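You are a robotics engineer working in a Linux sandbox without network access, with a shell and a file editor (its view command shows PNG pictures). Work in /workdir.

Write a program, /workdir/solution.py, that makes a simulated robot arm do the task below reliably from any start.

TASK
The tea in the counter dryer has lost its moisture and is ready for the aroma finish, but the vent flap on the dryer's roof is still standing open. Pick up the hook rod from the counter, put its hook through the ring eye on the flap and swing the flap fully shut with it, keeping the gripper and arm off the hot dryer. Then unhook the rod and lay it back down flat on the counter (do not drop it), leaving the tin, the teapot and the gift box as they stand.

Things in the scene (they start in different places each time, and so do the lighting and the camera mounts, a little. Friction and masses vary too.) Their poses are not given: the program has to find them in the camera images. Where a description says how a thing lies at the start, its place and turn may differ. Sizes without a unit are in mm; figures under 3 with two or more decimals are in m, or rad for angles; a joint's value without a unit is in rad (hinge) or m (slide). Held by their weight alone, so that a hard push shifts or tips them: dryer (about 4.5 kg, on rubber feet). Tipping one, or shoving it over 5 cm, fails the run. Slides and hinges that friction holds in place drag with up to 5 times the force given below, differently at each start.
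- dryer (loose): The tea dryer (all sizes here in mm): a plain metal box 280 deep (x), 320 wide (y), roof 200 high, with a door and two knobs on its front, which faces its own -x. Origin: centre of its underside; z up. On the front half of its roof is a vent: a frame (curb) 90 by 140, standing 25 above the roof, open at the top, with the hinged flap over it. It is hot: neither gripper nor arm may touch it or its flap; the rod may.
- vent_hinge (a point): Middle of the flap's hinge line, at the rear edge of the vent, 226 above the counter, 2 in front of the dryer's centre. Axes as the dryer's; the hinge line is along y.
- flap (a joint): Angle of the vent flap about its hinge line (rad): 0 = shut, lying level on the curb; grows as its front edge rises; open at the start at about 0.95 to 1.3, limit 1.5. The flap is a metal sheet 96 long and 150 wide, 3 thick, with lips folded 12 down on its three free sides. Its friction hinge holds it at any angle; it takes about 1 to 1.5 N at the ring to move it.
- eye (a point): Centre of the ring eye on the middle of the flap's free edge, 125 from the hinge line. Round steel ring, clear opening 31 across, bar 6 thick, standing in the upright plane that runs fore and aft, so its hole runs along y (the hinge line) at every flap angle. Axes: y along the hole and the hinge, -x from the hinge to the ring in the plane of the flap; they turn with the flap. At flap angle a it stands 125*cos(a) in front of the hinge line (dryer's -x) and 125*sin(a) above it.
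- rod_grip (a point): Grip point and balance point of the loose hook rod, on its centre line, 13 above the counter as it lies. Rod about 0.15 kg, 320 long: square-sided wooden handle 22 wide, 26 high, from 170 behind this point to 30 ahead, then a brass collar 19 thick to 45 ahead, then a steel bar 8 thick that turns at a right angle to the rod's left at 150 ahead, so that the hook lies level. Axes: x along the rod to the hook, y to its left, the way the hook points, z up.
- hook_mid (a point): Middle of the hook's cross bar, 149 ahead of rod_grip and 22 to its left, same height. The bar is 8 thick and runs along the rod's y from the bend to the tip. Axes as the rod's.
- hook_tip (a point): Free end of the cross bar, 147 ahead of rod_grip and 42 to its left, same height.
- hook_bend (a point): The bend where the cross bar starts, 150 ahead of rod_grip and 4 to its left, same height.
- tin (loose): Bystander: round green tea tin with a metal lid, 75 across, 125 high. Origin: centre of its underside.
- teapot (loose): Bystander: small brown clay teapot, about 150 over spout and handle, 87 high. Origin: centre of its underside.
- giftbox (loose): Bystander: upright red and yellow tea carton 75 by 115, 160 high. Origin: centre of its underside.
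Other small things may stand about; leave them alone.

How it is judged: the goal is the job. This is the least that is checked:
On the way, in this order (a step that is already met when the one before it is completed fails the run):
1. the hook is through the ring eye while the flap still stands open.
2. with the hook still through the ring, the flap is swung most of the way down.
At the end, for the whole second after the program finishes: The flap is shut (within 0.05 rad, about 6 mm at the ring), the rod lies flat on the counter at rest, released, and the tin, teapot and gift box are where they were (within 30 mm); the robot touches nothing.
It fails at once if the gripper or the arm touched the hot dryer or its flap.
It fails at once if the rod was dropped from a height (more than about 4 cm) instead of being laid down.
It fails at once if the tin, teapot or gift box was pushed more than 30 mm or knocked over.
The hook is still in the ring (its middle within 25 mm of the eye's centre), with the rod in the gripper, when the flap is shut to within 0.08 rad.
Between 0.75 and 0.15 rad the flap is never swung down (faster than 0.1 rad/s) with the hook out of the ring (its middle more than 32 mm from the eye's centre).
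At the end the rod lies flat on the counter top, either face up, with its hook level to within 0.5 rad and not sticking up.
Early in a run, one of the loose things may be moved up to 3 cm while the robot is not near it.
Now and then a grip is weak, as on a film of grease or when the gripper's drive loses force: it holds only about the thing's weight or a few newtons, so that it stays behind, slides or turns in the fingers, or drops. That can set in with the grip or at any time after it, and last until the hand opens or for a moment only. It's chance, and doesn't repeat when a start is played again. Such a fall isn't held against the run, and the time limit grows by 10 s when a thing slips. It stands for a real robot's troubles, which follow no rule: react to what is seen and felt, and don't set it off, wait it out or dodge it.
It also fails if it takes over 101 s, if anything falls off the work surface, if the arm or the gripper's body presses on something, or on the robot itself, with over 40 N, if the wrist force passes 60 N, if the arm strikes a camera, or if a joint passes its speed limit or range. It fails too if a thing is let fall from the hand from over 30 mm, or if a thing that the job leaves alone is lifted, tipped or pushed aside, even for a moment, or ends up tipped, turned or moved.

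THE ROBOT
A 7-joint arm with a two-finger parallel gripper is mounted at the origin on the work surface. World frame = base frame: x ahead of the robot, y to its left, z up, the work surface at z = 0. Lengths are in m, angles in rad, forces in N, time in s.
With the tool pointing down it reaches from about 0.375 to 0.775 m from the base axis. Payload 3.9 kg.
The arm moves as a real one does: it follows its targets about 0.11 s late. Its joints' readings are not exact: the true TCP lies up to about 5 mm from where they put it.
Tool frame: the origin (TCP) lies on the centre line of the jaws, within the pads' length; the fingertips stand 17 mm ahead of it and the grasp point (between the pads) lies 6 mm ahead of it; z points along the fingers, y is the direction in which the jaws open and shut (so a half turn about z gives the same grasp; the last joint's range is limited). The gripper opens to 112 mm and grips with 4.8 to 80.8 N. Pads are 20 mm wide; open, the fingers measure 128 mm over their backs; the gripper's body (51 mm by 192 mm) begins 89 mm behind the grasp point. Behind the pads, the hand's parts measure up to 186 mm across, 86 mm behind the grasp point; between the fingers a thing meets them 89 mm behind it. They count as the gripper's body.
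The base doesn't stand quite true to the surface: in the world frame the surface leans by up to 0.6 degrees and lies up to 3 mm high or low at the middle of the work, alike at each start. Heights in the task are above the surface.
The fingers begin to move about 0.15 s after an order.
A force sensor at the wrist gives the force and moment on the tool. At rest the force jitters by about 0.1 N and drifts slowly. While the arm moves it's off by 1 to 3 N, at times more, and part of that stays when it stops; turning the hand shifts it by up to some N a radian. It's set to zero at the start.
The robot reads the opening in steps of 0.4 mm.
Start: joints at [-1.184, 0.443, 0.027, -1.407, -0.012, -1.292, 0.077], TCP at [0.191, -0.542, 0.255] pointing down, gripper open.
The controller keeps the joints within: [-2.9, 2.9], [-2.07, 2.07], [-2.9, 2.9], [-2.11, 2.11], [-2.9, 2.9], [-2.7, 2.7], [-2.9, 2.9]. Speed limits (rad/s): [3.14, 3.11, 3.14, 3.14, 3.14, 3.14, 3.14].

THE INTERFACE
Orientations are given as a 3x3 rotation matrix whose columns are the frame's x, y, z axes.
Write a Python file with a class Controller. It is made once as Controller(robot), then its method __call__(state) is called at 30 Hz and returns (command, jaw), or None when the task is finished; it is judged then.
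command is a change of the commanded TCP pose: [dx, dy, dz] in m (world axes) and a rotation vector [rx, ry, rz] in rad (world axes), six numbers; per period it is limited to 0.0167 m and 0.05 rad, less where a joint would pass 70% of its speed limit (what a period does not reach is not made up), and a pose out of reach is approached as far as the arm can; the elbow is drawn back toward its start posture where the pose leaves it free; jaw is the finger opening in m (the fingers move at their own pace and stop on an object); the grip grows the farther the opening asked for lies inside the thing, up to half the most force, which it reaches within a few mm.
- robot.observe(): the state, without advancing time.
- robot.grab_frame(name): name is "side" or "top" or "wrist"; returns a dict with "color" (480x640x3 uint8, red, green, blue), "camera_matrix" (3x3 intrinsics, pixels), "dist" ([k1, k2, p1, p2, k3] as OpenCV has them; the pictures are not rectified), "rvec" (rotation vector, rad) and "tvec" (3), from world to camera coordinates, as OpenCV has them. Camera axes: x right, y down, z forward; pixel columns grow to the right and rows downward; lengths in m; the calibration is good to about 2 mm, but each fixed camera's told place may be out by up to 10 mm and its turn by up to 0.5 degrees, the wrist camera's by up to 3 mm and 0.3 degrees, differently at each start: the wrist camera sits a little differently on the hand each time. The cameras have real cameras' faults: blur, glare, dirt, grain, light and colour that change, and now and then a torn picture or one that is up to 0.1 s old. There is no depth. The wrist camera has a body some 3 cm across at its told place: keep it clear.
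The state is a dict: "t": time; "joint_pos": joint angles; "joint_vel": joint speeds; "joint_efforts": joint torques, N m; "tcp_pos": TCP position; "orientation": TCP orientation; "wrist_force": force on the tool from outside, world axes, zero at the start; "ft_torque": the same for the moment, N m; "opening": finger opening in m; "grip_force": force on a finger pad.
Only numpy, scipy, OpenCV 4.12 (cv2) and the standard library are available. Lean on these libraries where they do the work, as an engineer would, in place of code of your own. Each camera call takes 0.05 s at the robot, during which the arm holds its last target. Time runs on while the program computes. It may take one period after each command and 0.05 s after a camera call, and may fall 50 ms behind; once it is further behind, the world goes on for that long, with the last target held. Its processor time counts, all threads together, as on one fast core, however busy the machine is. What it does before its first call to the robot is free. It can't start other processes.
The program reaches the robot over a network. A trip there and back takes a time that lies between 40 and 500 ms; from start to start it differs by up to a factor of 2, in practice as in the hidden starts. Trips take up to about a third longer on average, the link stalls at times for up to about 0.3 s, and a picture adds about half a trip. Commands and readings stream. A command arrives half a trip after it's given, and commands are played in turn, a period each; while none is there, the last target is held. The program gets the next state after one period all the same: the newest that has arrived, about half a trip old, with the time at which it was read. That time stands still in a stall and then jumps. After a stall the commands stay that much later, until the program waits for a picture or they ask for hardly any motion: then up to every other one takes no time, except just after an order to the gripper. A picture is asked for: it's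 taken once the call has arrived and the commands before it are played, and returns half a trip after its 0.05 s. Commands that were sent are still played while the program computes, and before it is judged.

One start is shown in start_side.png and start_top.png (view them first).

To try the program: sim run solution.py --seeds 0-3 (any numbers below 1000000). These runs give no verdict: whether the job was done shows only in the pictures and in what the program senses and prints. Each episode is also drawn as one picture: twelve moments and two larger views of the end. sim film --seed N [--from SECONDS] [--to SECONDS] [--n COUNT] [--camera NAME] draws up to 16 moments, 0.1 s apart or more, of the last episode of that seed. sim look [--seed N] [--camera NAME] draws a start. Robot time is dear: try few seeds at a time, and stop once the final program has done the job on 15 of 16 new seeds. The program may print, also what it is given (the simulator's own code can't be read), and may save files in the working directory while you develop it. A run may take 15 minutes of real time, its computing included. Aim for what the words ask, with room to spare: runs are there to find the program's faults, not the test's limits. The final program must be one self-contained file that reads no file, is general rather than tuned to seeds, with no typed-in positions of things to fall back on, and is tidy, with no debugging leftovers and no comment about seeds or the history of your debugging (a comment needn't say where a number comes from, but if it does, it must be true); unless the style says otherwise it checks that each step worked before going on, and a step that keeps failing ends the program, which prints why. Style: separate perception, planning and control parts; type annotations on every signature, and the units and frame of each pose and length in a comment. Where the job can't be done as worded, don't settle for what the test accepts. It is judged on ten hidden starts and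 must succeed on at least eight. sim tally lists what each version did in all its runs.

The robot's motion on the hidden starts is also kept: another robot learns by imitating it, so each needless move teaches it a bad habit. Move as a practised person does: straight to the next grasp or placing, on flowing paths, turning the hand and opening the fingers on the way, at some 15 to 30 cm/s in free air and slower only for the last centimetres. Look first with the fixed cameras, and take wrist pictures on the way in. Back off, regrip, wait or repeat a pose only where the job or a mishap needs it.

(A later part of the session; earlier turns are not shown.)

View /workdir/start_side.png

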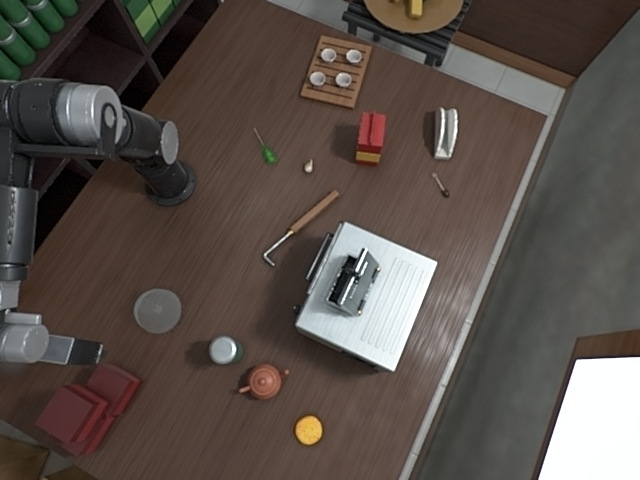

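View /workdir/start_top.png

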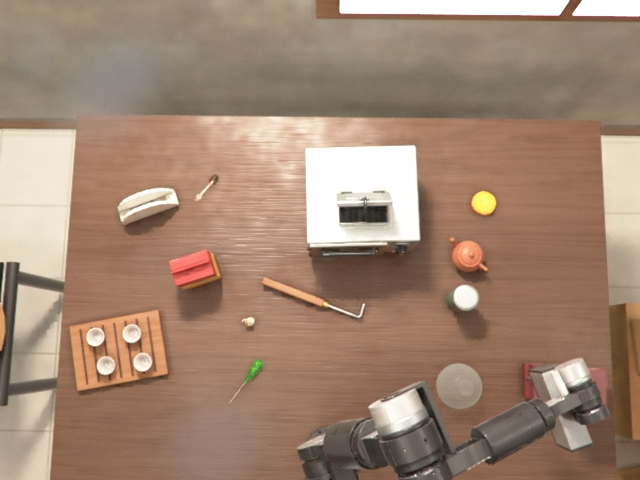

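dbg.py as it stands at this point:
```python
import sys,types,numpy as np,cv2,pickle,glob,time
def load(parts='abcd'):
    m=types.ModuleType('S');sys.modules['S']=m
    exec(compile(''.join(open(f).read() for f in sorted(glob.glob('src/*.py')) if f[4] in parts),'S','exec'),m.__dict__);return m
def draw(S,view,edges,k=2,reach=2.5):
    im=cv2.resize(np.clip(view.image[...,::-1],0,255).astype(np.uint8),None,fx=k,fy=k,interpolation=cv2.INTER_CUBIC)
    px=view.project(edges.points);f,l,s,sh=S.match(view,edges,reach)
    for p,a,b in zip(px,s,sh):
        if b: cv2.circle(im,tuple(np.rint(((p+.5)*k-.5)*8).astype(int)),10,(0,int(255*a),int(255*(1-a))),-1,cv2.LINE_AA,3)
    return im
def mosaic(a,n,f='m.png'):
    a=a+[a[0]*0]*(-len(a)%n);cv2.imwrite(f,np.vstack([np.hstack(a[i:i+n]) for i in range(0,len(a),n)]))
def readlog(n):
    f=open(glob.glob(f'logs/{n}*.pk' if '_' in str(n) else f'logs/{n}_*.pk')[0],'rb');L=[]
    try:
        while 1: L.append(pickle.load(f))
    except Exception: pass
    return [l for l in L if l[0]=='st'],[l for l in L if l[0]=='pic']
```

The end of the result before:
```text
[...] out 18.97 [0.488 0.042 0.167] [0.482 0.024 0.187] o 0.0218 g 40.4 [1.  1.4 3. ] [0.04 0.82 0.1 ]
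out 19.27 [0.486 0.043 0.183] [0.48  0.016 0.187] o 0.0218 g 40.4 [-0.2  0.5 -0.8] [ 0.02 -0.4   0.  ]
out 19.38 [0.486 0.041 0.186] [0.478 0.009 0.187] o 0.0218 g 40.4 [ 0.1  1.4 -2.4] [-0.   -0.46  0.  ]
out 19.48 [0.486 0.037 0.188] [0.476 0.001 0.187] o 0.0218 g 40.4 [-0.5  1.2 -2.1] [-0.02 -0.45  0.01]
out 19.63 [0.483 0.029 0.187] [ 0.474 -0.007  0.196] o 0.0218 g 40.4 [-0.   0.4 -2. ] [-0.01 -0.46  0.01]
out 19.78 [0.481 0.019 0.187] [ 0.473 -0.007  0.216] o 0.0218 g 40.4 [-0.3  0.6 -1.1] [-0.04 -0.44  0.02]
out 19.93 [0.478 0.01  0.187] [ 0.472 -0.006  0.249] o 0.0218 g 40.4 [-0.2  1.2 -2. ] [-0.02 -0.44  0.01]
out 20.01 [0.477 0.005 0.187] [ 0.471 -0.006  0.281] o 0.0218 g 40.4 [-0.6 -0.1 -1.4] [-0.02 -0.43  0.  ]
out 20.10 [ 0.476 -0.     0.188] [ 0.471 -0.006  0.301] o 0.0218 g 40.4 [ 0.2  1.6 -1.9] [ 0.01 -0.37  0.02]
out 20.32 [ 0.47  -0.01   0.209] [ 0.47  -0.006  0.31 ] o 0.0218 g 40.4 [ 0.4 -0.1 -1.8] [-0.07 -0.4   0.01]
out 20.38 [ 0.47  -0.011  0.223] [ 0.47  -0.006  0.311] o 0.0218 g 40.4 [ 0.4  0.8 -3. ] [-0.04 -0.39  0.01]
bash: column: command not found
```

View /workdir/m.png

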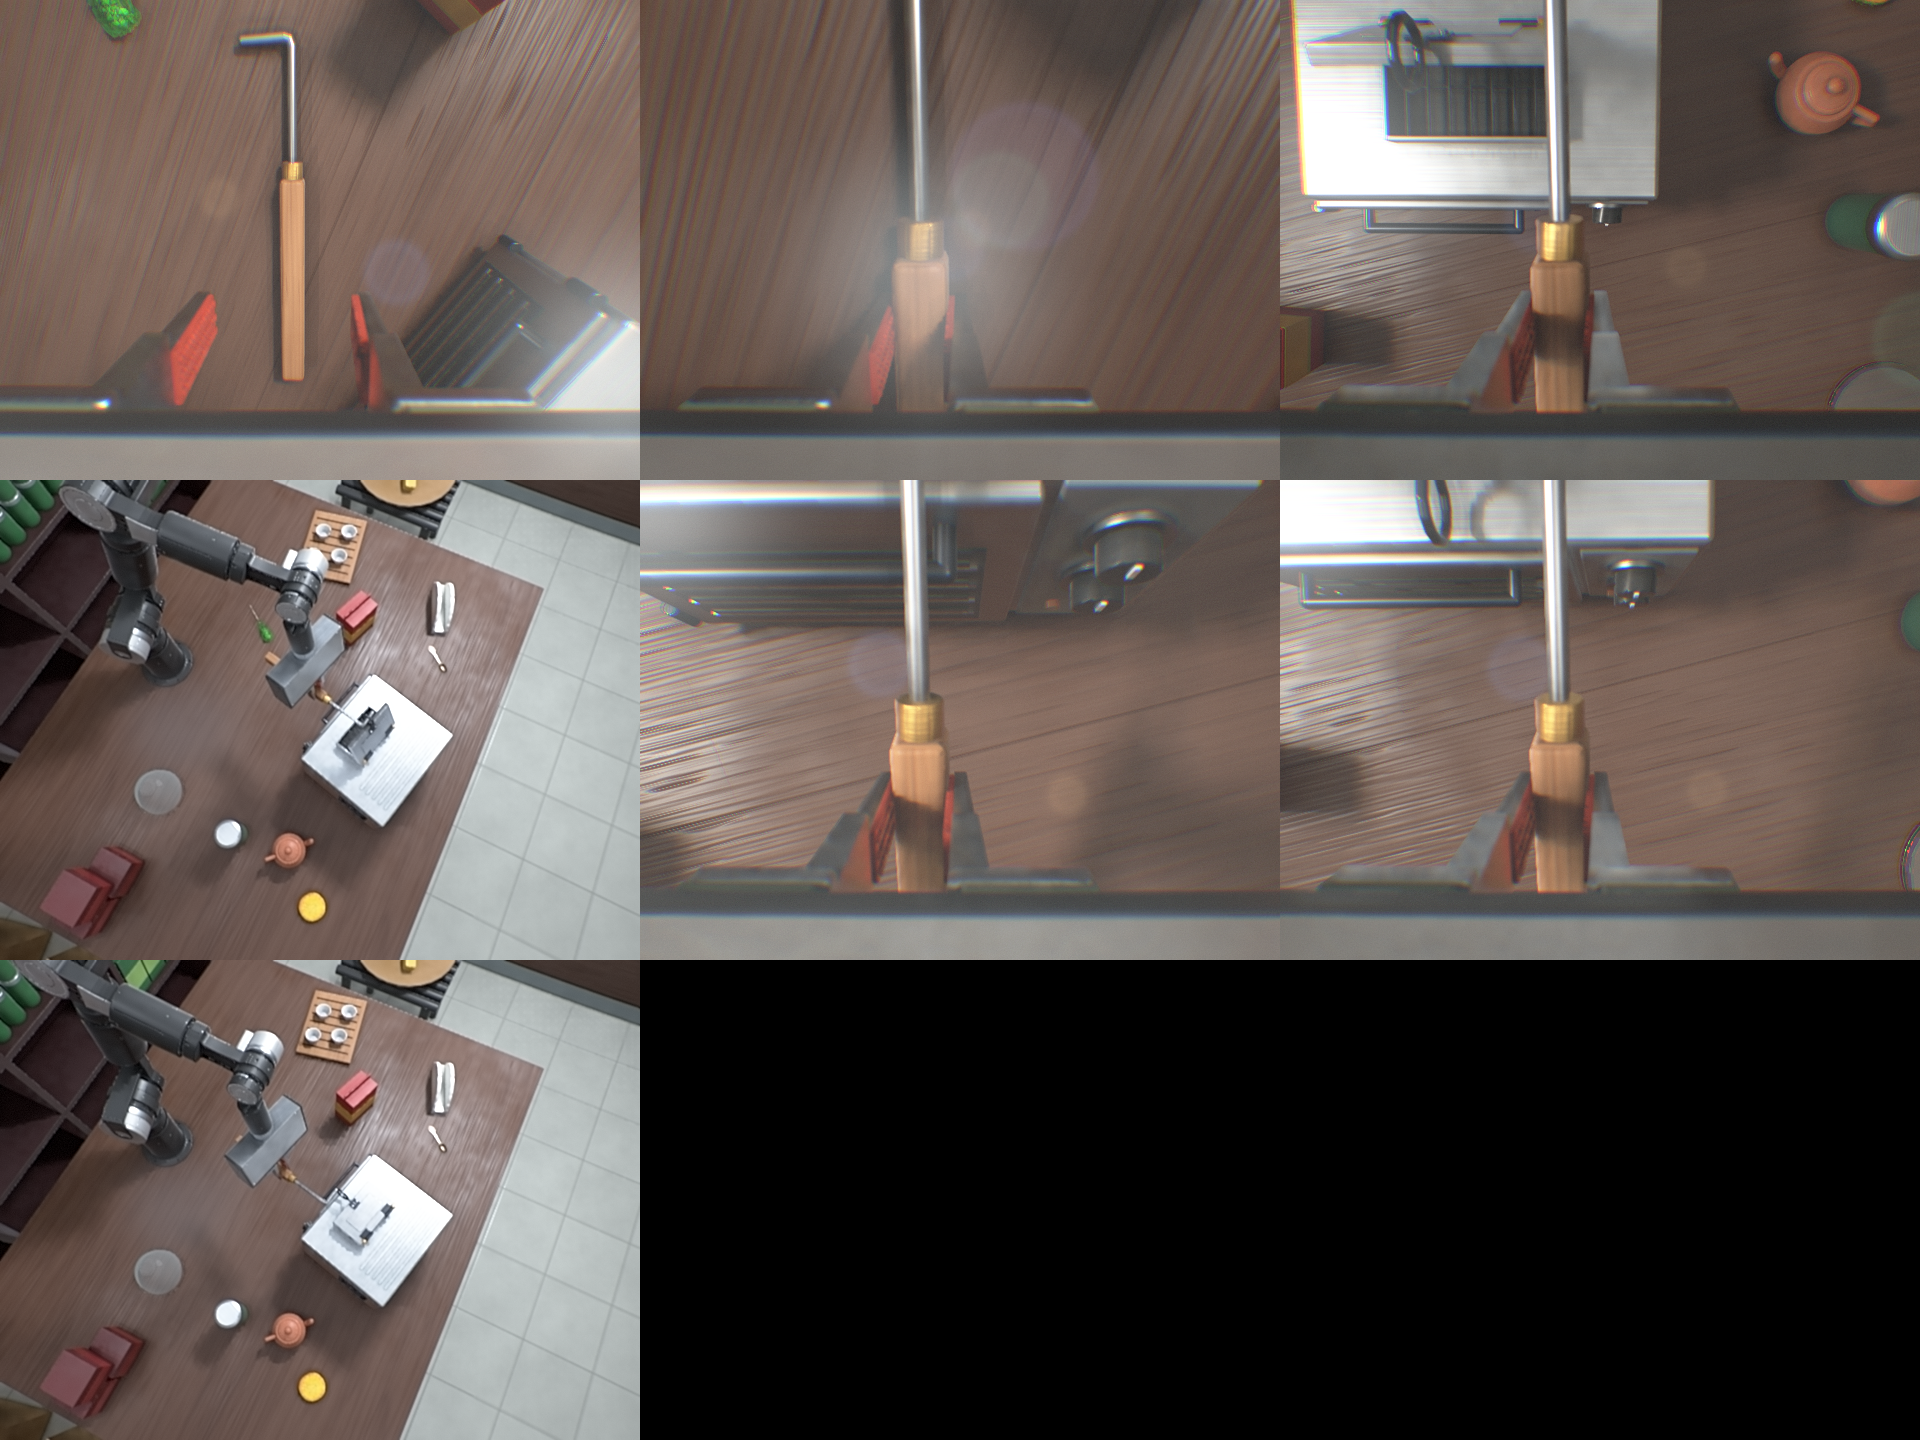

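```bash
cd /workdir; cat > t3.py <<'E'
from dbg import *
S=load('abc');np.set_printoptions(precision=4,suppress=True,linewidth=200)
st,pics=readlog(0);out=[]
for p in [pics[i] for i in (2,3,5,6)]:
    v=S.View(p[2]);h=S.hand_of(v,0);v.centre+=S.axes(h)@[.0023,0,-.0003];S.hide_hand(v,h,.0218)
    for p0 in (0,-.1):
        held,q=S.fit_held_rod(v,h,S.pose(z=-.009,pitch=p0));print(held,q)
    out.append(draw(S,v,S.turned_rod_edges(held).placed(h),3)[:1200,680:1000])
for p in (pics[4],pics[7]):
    v=S.View(p[2]);D,q=S.find_dryer(v,S.pose(.754,-.005,0,-.25));D,q2=S.fit(v,S.DRYER_EDGES.placed,D,(.01,.01,0,.05,0,0),(3,2));D,a,q3=S.fit_flap(v,D,(2,1.5));print(D,a,q,q2,q3)
    print(np.array([S.support(v,S.FLAP_EDGES.placed(S.flap_frame(a)).placed(D),1.5) for a in np.arange(0,1.4,.1)]).round(2))
    out.append(cv2.resize(draw(S,v,S.FLAP_EDGES.placed(S.flap_frame(a)).placed(D),8)[1650:2450,2650:3130],None,fx=1,fy=1));out[-1]=np.vstack([out[-1],out[-1][:400]*0])
cv2.imwrite('m.png',np.hstack(out))
E
python3 t3.py
```

View /workdir/m.png

```text
[-0.0008 -0.0006 -0.0093  0.0035 -0.0021  0.    ] 0.580970582489134
[ 0.0013  0.0011 -0.009   0.004  -0.105   0.    ] 0.555774834701104
[-0.001  -0.0008 -0.0096 -0.0003  0.0027  0.    ] 0.8421394932465792
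[ 0.0011 -0.0013 -0.0096 -0.0017 -0.1015  0.    ] 0.7860284844634059
[-0.0013 -0.     -0.0087 -0.0025 -0.005   0.    ] 0.8639243353426141
[ 0.0007 -0.0003 -0.009  -0.0036 -0.1048  0.    ] 0.8721858910844934
[-0.0013 -0.001  -0.0093  0.0054 -0.0057  0.    ] 0.802667764800334
[ 0.0007 -0.0006 -0.0093 -0.0069 -0.0995  0.    ] 0.8397954546741861
[ 0.7634  0.0047 -0.     -0.2391  0.      0.    ] 1.1606828785856385 0.9691535830497742 0.9497946889962845 0.6798044814711444
[0.23 0.23 0.18 0.23 0.36 0.34 0.31 0.17 0.43 0.58 0.56 0.55 0.53 0.25]
[ 0.7629  0.0053  0.     -0.2383  0.      0.    ] 0.002221064371799204 0.9298397302627563 0.6359521955908563 0.5872521348234233
[0.51 0.54 0.44 0.4  0.28 0.19 0.24 0.17 0.09 0.12 0.09 0.02 0.09 0.16]
```

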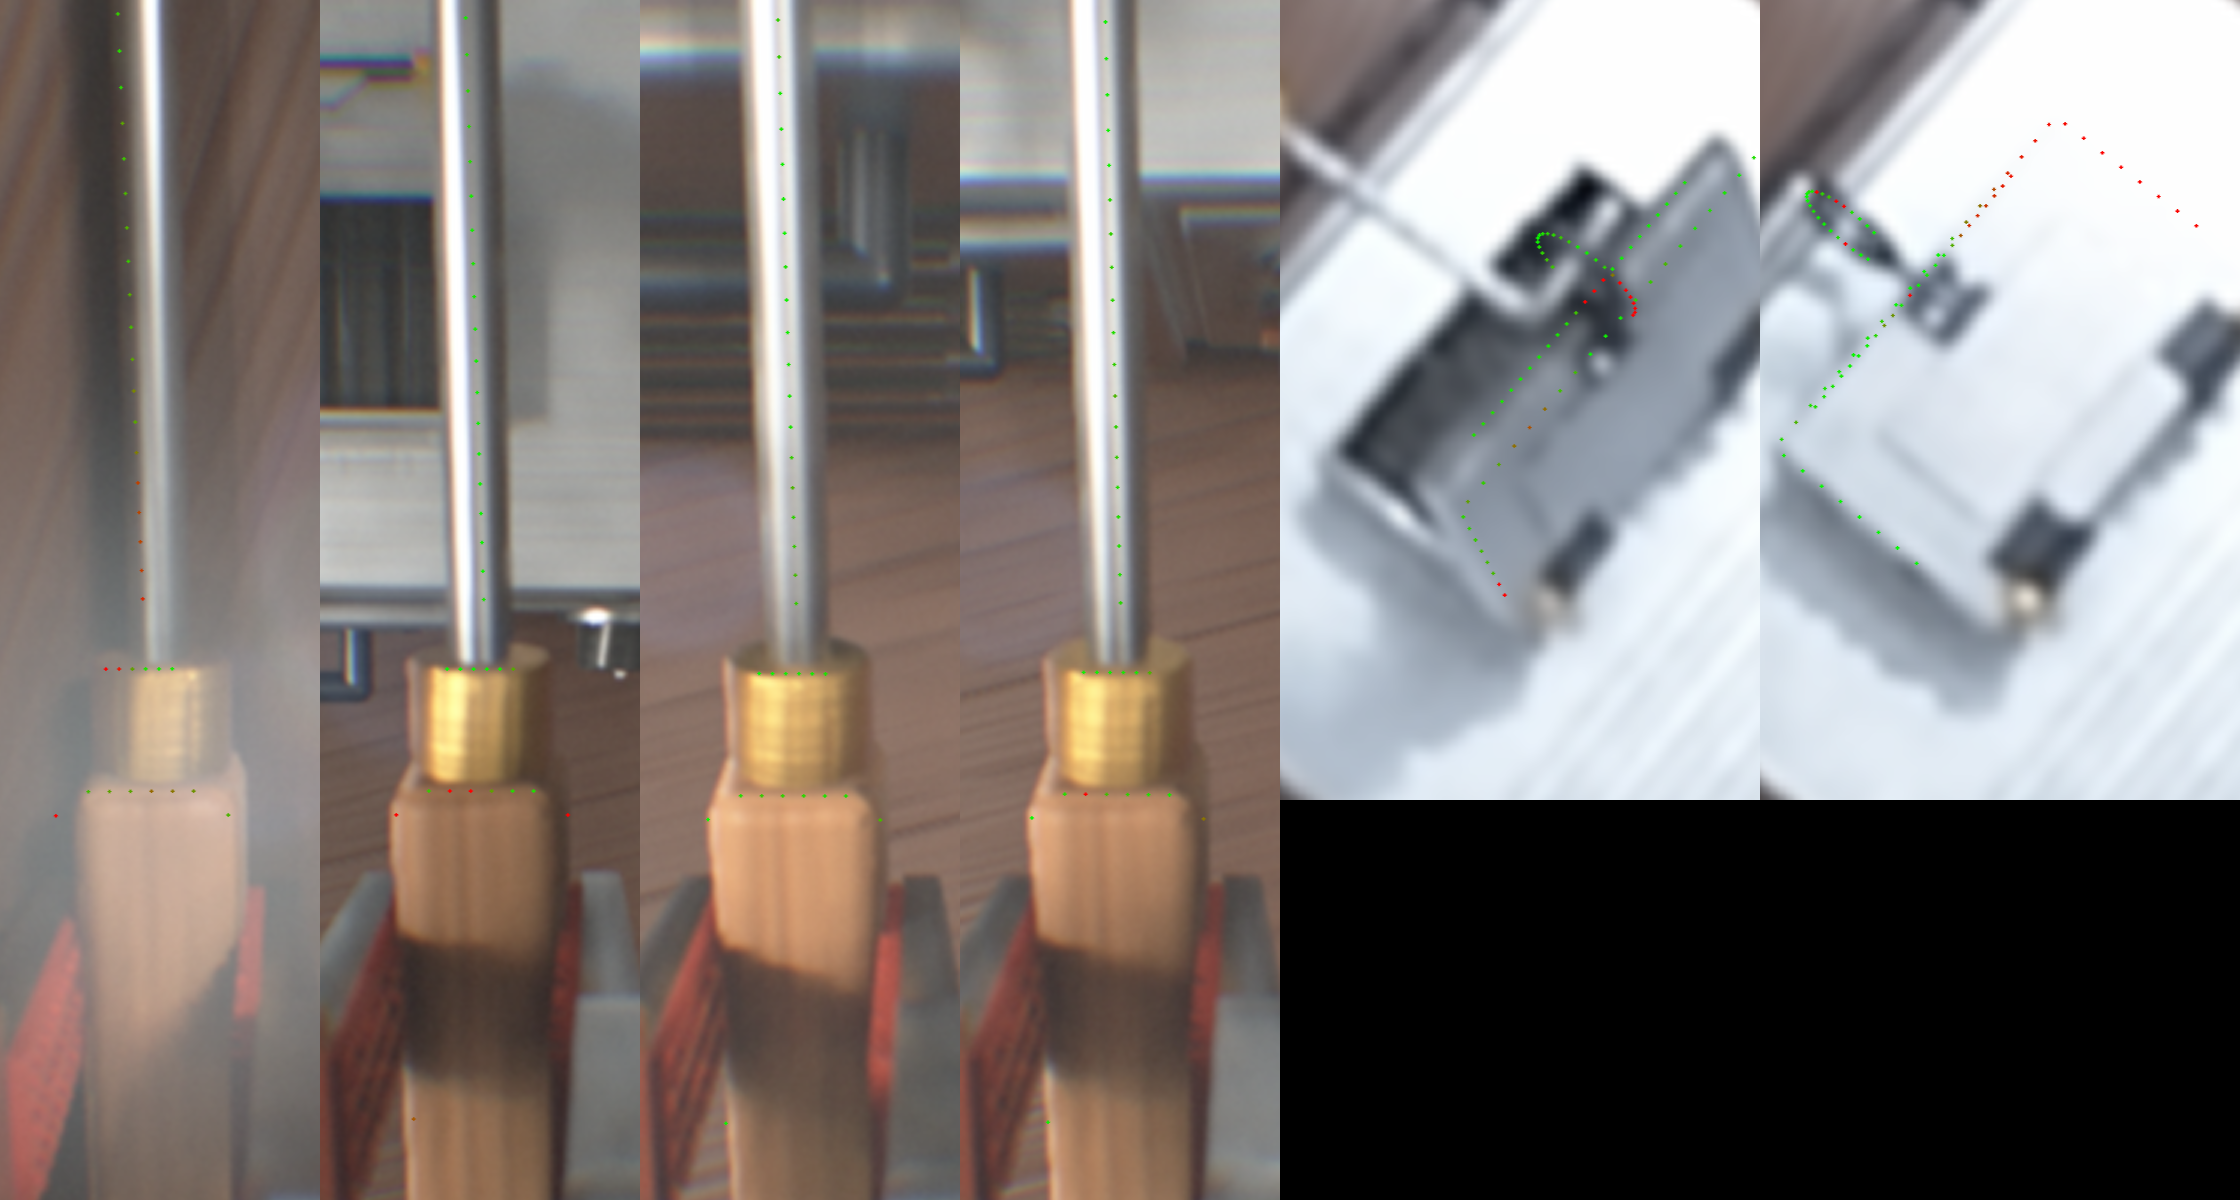

